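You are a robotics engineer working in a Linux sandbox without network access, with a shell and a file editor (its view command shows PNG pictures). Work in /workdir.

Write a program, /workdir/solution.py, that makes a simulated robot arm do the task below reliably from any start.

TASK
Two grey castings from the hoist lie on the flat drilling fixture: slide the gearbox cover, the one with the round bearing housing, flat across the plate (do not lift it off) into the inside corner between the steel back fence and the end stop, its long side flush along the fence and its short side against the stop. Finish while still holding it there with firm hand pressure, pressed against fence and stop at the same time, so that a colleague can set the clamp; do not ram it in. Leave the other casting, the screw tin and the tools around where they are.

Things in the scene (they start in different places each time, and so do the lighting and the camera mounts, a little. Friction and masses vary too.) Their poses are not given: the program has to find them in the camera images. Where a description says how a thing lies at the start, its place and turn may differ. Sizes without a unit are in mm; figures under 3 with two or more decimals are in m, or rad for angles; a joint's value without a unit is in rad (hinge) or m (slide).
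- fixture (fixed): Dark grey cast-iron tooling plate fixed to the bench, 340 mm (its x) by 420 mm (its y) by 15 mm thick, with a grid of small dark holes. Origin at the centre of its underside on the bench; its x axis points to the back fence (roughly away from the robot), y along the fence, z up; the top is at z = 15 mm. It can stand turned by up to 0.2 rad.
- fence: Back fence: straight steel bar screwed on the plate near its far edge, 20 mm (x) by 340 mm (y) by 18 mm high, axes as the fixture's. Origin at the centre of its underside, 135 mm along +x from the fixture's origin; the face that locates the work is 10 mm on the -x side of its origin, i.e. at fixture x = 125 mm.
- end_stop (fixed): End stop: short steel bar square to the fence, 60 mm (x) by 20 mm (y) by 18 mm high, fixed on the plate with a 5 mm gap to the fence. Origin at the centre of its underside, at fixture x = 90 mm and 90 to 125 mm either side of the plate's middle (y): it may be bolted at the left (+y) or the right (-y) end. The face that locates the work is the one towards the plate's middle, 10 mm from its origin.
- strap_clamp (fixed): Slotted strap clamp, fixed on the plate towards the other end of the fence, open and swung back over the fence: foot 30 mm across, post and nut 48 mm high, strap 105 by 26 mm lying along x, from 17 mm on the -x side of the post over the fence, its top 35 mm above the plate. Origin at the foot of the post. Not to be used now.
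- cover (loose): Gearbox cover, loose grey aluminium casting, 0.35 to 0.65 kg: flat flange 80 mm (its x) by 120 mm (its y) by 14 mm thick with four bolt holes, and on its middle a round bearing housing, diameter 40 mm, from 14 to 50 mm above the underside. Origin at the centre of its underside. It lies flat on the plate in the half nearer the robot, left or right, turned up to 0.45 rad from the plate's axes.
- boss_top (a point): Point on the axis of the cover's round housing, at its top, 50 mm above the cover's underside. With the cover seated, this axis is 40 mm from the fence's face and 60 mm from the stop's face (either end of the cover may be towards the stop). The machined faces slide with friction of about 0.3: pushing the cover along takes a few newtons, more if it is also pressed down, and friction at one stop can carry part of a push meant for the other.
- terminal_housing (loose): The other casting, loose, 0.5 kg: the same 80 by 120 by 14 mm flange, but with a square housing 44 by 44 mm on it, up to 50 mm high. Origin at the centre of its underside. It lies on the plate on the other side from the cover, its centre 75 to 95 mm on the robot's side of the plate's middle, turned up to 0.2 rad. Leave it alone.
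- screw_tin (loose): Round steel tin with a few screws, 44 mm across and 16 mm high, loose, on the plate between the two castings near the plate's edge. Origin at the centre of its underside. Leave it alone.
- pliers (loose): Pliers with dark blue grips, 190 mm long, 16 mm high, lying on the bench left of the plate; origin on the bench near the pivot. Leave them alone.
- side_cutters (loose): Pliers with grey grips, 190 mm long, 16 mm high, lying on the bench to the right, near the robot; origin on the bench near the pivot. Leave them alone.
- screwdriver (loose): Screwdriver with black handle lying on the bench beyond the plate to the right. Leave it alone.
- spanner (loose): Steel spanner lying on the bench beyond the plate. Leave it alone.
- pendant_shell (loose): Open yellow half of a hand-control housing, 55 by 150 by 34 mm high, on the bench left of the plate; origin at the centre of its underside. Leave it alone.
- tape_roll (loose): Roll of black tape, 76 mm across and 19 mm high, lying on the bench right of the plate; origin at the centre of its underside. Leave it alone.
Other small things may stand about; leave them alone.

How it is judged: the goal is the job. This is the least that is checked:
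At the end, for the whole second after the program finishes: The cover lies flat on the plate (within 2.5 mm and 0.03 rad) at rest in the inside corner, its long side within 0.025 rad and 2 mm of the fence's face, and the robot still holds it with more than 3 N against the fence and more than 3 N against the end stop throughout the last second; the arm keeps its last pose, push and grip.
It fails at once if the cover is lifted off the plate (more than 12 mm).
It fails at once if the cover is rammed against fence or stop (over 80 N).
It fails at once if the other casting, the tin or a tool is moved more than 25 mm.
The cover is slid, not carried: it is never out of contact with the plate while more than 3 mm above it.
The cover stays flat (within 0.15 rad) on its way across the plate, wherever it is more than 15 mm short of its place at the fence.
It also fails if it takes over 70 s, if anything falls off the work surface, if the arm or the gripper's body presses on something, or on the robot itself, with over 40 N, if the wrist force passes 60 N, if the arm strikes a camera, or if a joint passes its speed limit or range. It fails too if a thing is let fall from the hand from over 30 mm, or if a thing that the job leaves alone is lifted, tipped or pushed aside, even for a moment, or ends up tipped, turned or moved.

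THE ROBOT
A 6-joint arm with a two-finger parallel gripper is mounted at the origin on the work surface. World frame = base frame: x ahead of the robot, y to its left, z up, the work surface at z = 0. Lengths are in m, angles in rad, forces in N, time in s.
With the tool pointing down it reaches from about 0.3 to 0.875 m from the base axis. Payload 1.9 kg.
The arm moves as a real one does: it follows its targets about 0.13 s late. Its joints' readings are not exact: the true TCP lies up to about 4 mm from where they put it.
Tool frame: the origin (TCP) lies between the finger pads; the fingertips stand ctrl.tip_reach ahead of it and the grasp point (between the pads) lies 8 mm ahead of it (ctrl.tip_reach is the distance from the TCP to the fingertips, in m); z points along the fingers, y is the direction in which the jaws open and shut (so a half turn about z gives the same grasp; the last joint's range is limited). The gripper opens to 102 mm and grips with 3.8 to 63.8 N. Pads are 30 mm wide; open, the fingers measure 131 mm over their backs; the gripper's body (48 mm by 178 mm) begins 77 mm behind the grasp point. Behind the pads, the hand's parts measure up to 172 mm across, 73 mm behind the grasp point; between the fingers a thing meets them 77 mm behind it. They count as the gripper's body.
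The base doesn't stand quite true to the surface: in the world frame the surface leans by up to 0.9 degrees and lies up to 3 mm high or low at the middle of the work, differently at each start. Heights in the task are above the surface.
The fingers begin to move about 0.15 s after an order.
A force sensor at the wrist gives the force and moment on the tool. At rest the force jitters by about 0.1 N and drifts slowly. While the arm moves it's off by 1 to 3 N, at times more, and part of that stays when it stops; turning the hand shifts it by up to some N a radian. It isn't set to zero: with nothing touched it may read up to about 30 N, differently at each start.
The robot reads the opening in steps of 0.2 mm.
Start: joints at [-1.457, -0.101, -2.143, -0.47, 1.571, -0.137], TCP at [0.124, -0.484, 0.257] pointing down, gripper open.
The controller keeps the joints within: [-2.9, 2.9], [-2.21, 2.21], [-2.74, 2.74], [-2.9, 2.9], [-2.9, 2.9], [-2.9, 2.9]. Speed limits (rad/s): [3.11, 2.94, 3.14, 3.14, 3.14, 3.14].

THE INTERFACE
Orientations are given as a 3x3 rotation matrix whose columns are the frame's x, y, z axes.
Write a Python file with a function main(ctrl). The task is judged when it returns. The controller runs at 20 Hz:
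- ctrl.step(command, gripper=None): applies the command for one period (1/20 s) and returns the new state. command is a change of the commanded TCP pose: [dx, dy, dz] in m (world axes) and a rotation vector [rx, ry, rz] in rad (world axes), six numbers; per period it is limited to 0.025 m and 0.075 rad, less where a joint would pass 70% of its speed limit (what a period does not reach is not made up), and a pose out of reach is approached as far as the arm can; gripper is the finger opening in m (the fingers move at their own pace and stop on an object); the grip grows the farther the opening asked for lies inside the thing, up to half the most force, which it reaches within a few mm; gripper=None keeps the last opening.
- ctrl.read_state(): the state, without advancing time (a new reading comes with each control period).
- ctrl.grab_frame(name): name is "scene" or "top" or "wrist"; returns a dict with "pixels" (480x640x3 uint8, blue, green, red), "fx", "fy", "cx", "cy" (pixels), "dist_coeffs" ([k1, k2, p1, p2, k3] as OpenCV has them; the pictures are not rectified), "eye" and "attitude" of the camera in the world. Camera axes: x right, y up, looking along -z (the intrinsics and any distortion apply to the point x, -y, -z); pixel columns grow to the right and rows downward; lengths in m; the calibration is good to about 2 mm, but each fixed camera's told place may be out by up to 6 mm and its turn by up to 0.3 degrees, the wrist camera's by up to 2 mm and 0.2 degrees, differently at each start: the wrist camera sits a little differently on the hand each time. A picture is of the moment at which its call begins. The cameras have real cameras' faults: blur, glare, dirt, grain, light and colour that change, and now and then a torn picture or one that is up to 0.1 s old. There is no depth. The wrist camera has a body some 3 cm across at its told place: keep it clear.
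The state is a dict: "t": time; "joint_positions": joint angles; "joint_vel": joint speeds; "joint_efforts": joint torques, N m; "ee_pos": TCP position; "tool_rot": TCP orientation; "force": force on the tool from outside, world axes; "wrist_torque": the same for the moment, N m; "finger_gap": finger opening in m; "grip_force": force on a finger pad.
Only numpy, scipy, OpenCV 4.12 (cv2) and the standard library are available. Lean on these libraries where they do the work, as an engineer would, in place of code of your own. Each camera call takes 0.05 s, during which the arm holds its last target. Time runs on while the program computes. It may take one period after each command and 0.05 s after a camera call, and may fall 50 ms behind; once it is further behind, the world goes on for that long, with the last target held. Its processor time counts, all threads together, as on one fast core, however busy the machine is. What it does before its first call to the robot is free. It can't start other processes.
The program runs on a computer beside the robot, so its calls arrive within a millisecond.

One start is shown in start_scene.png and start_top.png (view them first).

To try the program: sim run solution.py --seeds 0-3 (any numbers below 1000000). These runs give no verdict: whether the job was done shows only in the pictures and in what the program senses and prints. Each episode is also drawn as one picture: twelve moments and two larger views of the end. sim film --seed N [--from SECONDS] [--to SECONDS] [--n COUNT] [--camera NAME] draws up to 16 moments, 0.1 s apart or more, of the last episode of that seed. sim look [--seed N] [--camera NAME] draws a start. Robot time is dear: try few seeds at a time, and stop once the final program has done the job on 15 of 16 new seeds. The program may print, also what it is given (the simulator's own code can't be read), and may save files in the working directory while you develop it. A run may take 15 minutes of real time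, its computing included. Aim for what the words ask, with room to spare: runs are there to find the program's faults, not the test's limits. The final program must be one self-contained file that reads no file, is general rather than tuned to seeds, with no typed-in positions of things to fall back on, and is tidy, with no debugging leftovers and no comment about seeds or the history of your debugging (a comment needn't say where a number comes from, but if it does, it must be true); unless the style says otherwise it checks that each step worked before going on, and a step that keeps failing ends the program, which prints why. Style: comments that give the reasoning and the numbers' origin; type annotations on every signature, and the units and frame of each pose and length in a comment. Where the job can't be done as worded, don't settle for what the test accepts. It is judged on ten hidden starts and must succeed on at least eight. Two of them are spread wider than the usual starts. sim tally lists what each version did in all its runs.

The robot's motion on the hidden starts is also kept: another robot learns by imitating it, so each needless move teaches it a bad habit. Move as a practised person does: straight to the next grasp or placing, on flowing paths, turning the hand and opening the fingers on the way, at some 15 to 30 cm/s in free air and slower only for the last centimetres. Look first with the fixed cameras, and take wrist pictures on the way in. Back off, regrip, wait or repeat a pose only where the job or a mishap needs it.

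View /workdir/start_scene.png

View /workdir/start_top.png

```bash
cd /workdir; ls -la; sim --help; sim run --help; sim look --help; nproc; python3 -V
```

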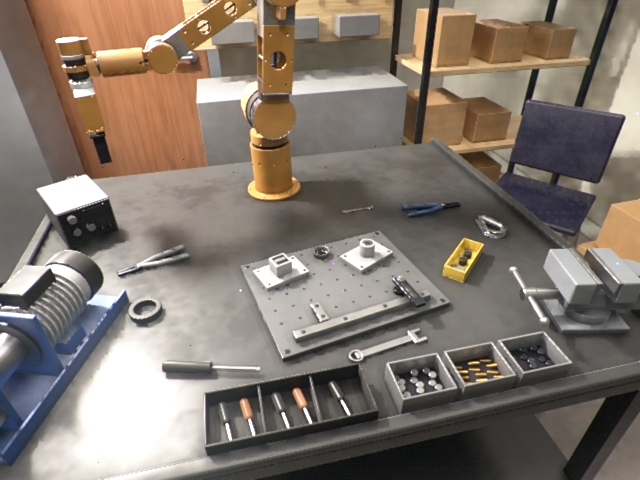

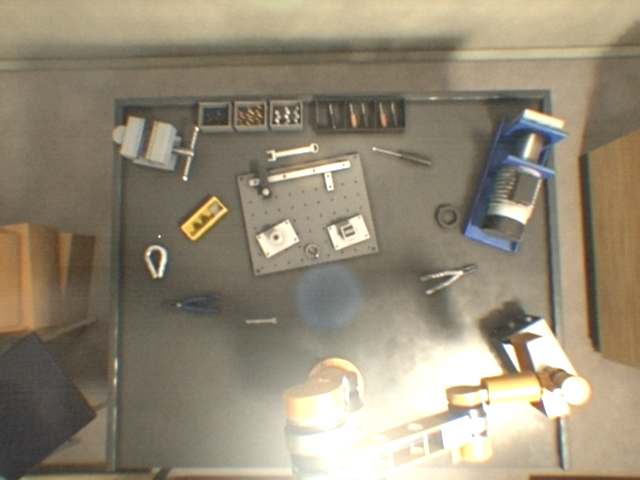

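```text
total 804
drwxr-xr-x  3 agent agent   4096 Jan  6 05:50 .
drwxr-xr-x 23 root  root    4096 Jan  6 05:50 ..
drwxr-xr-x  2 agent agent   4096 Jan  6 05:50 pics
-rw-r--r--  1 agent agent 431628 Jan  1  1970 start_scene.png
-rw-r--r--  1 agent agent 373569 Jan  1  1970 start_top.png
usage: sim [-h] {run,look,film,tally} ...

positional arguments:
  {run,look,film,tally}

options:
  -h, --help            show this help message and exit
usage: sim run [-h] [--seeds SEEDS] [--film] program

positional arguments:
  program

options:
  -h, --help     show this help message and exit
  --seeds SEEDS
  --film
usage: sim look [-h] [--seed SEED] [--camera CAMERA]

options:
  -h, --help       show this help message and exit
  --seed SEED
  --camera CAMERA
4
Python 3.13.15
```

```bash
cd /workdir; ls -la . pics; mkdir -p dev data; cat > dev/grab0.py <<'E'
import numpy as np, pickle, time
def main(ctrl):
    np.set_printoptions(precision=4,suppress=True)
    s=ctrl.read_state(); print(s, ctrl.tip_reach, [a for a in dir(ctrl) if not a.startswith('_')])
    d={'s':s}
    for n in ['top','scene','wrist']:
        d[n]=[ctrl.grab_frame(n) for i in range(3)]
        print(n,{k:v for k,v in d[n][0].items() if k!='pixels'})
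    pickle.dump(d,open('data/g0_%d.pkl'%int(time.time()*1000),'wb'))
E
sim run dev/grab0.py --seeds 0; ls data pics; sim look --seed 1 --camera top
```

```text
.:
total 804
drwxr-xr-x  3 agent agent   4096 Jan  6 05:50 .
drwxr-xr-x 23 root  root    4096 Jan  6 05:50 ..
drwxr-xr-x  2 agent agent   4096 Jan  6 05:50 pics
-rw-r--r--  1 agent agent 431628 Jan  1  1970 start_scene.png
-rw-r--r--  1 agent agent 373569 Jan  1  1970 start_top.png

pics:
total 8
drwxr-xr-x 2 agent agent 4096 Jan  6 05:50 .
drwxr-xr-x 3 agent agent 4096 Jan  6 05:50 ..
seed 0: ran (1.75 s)
  peaks (forces smoothed over 0.04 s; joint_speed as a share of its limit): {'wrist_N': 0.02, 'joint_speed': 0.0}
  printed:
    {'t': 0.0, 'joint_positions': array([-1.457 , -0.1009, -2.1426, -0.4698,  1.5708, -0.1371]), 'joint_vel': array([ 0.0007, -0.0002, -0.0006, -0.0007, -0.0008,  0.0001]), 'joint_efforts': array([ -0.0397, -15.4174,  21.2273,  -4.558 ,  -0.0086,   0.0153]), 'ee_pos': array([ 0.1241, -0.4842,  0.2571]), 'tool_rot': array([[ 0.2482, -0.9687, -0.0001],
           [-0.9687, -0.2482,  0.0011],
           [-0.0011, -0.0002, -1.    ]]), 'force': array([  8.1688,  15.9242, -26.6874]), 'wrist_torque': array([ 0.5566, -0.0215,  0.1582]), 'grip_force': 0.0, 'finger_gap': 0.102037} 0.019 ['Unreachable', 'grab_frame', 'read_state', 'step', 'tip_reach']
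    top {'fx': 436.02666666666664, 'fy': 436.02666666666664, 'cx': 319.5, 'cy': 239.5, 'dist_coeffs': array([-0.05,  0.06,  0.  ,  0.  ,  0.  ]), 'eye': array([0.359 , 0.0057, 1.4517]), 'attitude': array([[-0.0073,  0.9949, -0.101 ],
           [-0.9999, -0.008 , -0.0062],
           [-0.007 ,  0.101 ,  0.9949]])}
    scene {'fx': 434.11, 'fy': 433.57, 'cx': 315.58, 'cy': 241.48, 'dist_coeffs': array([-0.0552,  0.0623, -0.0002,  0.0015, -0.0211]), 'eye': array([ 1.3471, -0.1517,  0.7496]), 'attitude': array([[ 0.1959, -0.6039,  0.7726],
           [ 0.9805,  0.1098, -0.1628],
           [ 0.0135,  0.7895,  0.6136]])}
    wrist {'fx': 430.98, 'fy': 430.98, 'cx': 319.06, 'cy': 251.75, 'dist_coeffs': array([0.1644, 0.    , 0.    , 0.    , 0.    ]), 'eye': array([ 0.1217, -0.5567,  0.4085]), 'attitude': array([[-0.969 ,  0.2401,  0.0579],
           [-0.247 , -0.9411, -0.231 ],
           [-0.0009, -0.2382,  0.9712]])}
1 run
data:
g0_1799215584885.pkl

pics:
picture: /workdir/pics/look_1.png
```

View /workdir/pics/look_1.png

```bash
cd /workdir; ls pics; python3 -c "
import pickle,glob,cv2,numpy as np
d=pickle.load(open(glob.glob('data/g0*')[0],'rb'))
cv2.imwrite('pics/a.png',np.hstack([d[n][0]['pixels'] for n in ['top','scene','wrist']]))
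s=d['s'];w=d['wrist'][0]
print(s['tool_rot'].T@(w['eye']-s['ee_pos']),s['tool_rot'].T@w['attitude'])
"
```

View /workdir/pics/a.png

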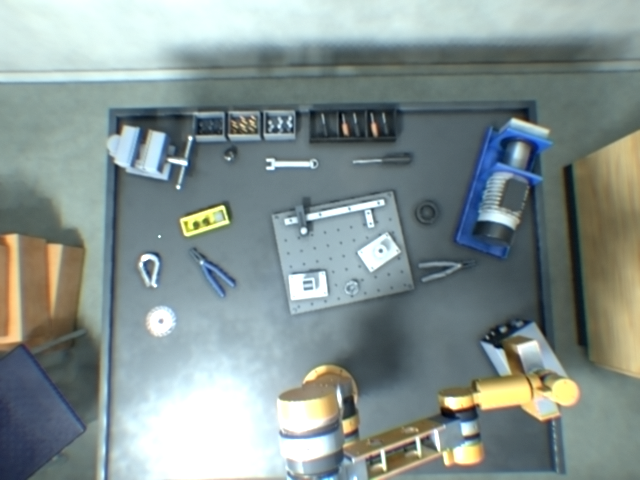

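```text
look_1.png
[ 0.06949865  0.02027689 -0.15147208] [[-1.21854029e-03  9.71485024e-01  2.37097794e-01]
 [ 9.99998946e-01  9.96599131e-04  1.05592663e-03]
 [ 7.89525450e-04  2.37098831e-01 -9.71485214e-01]]
```

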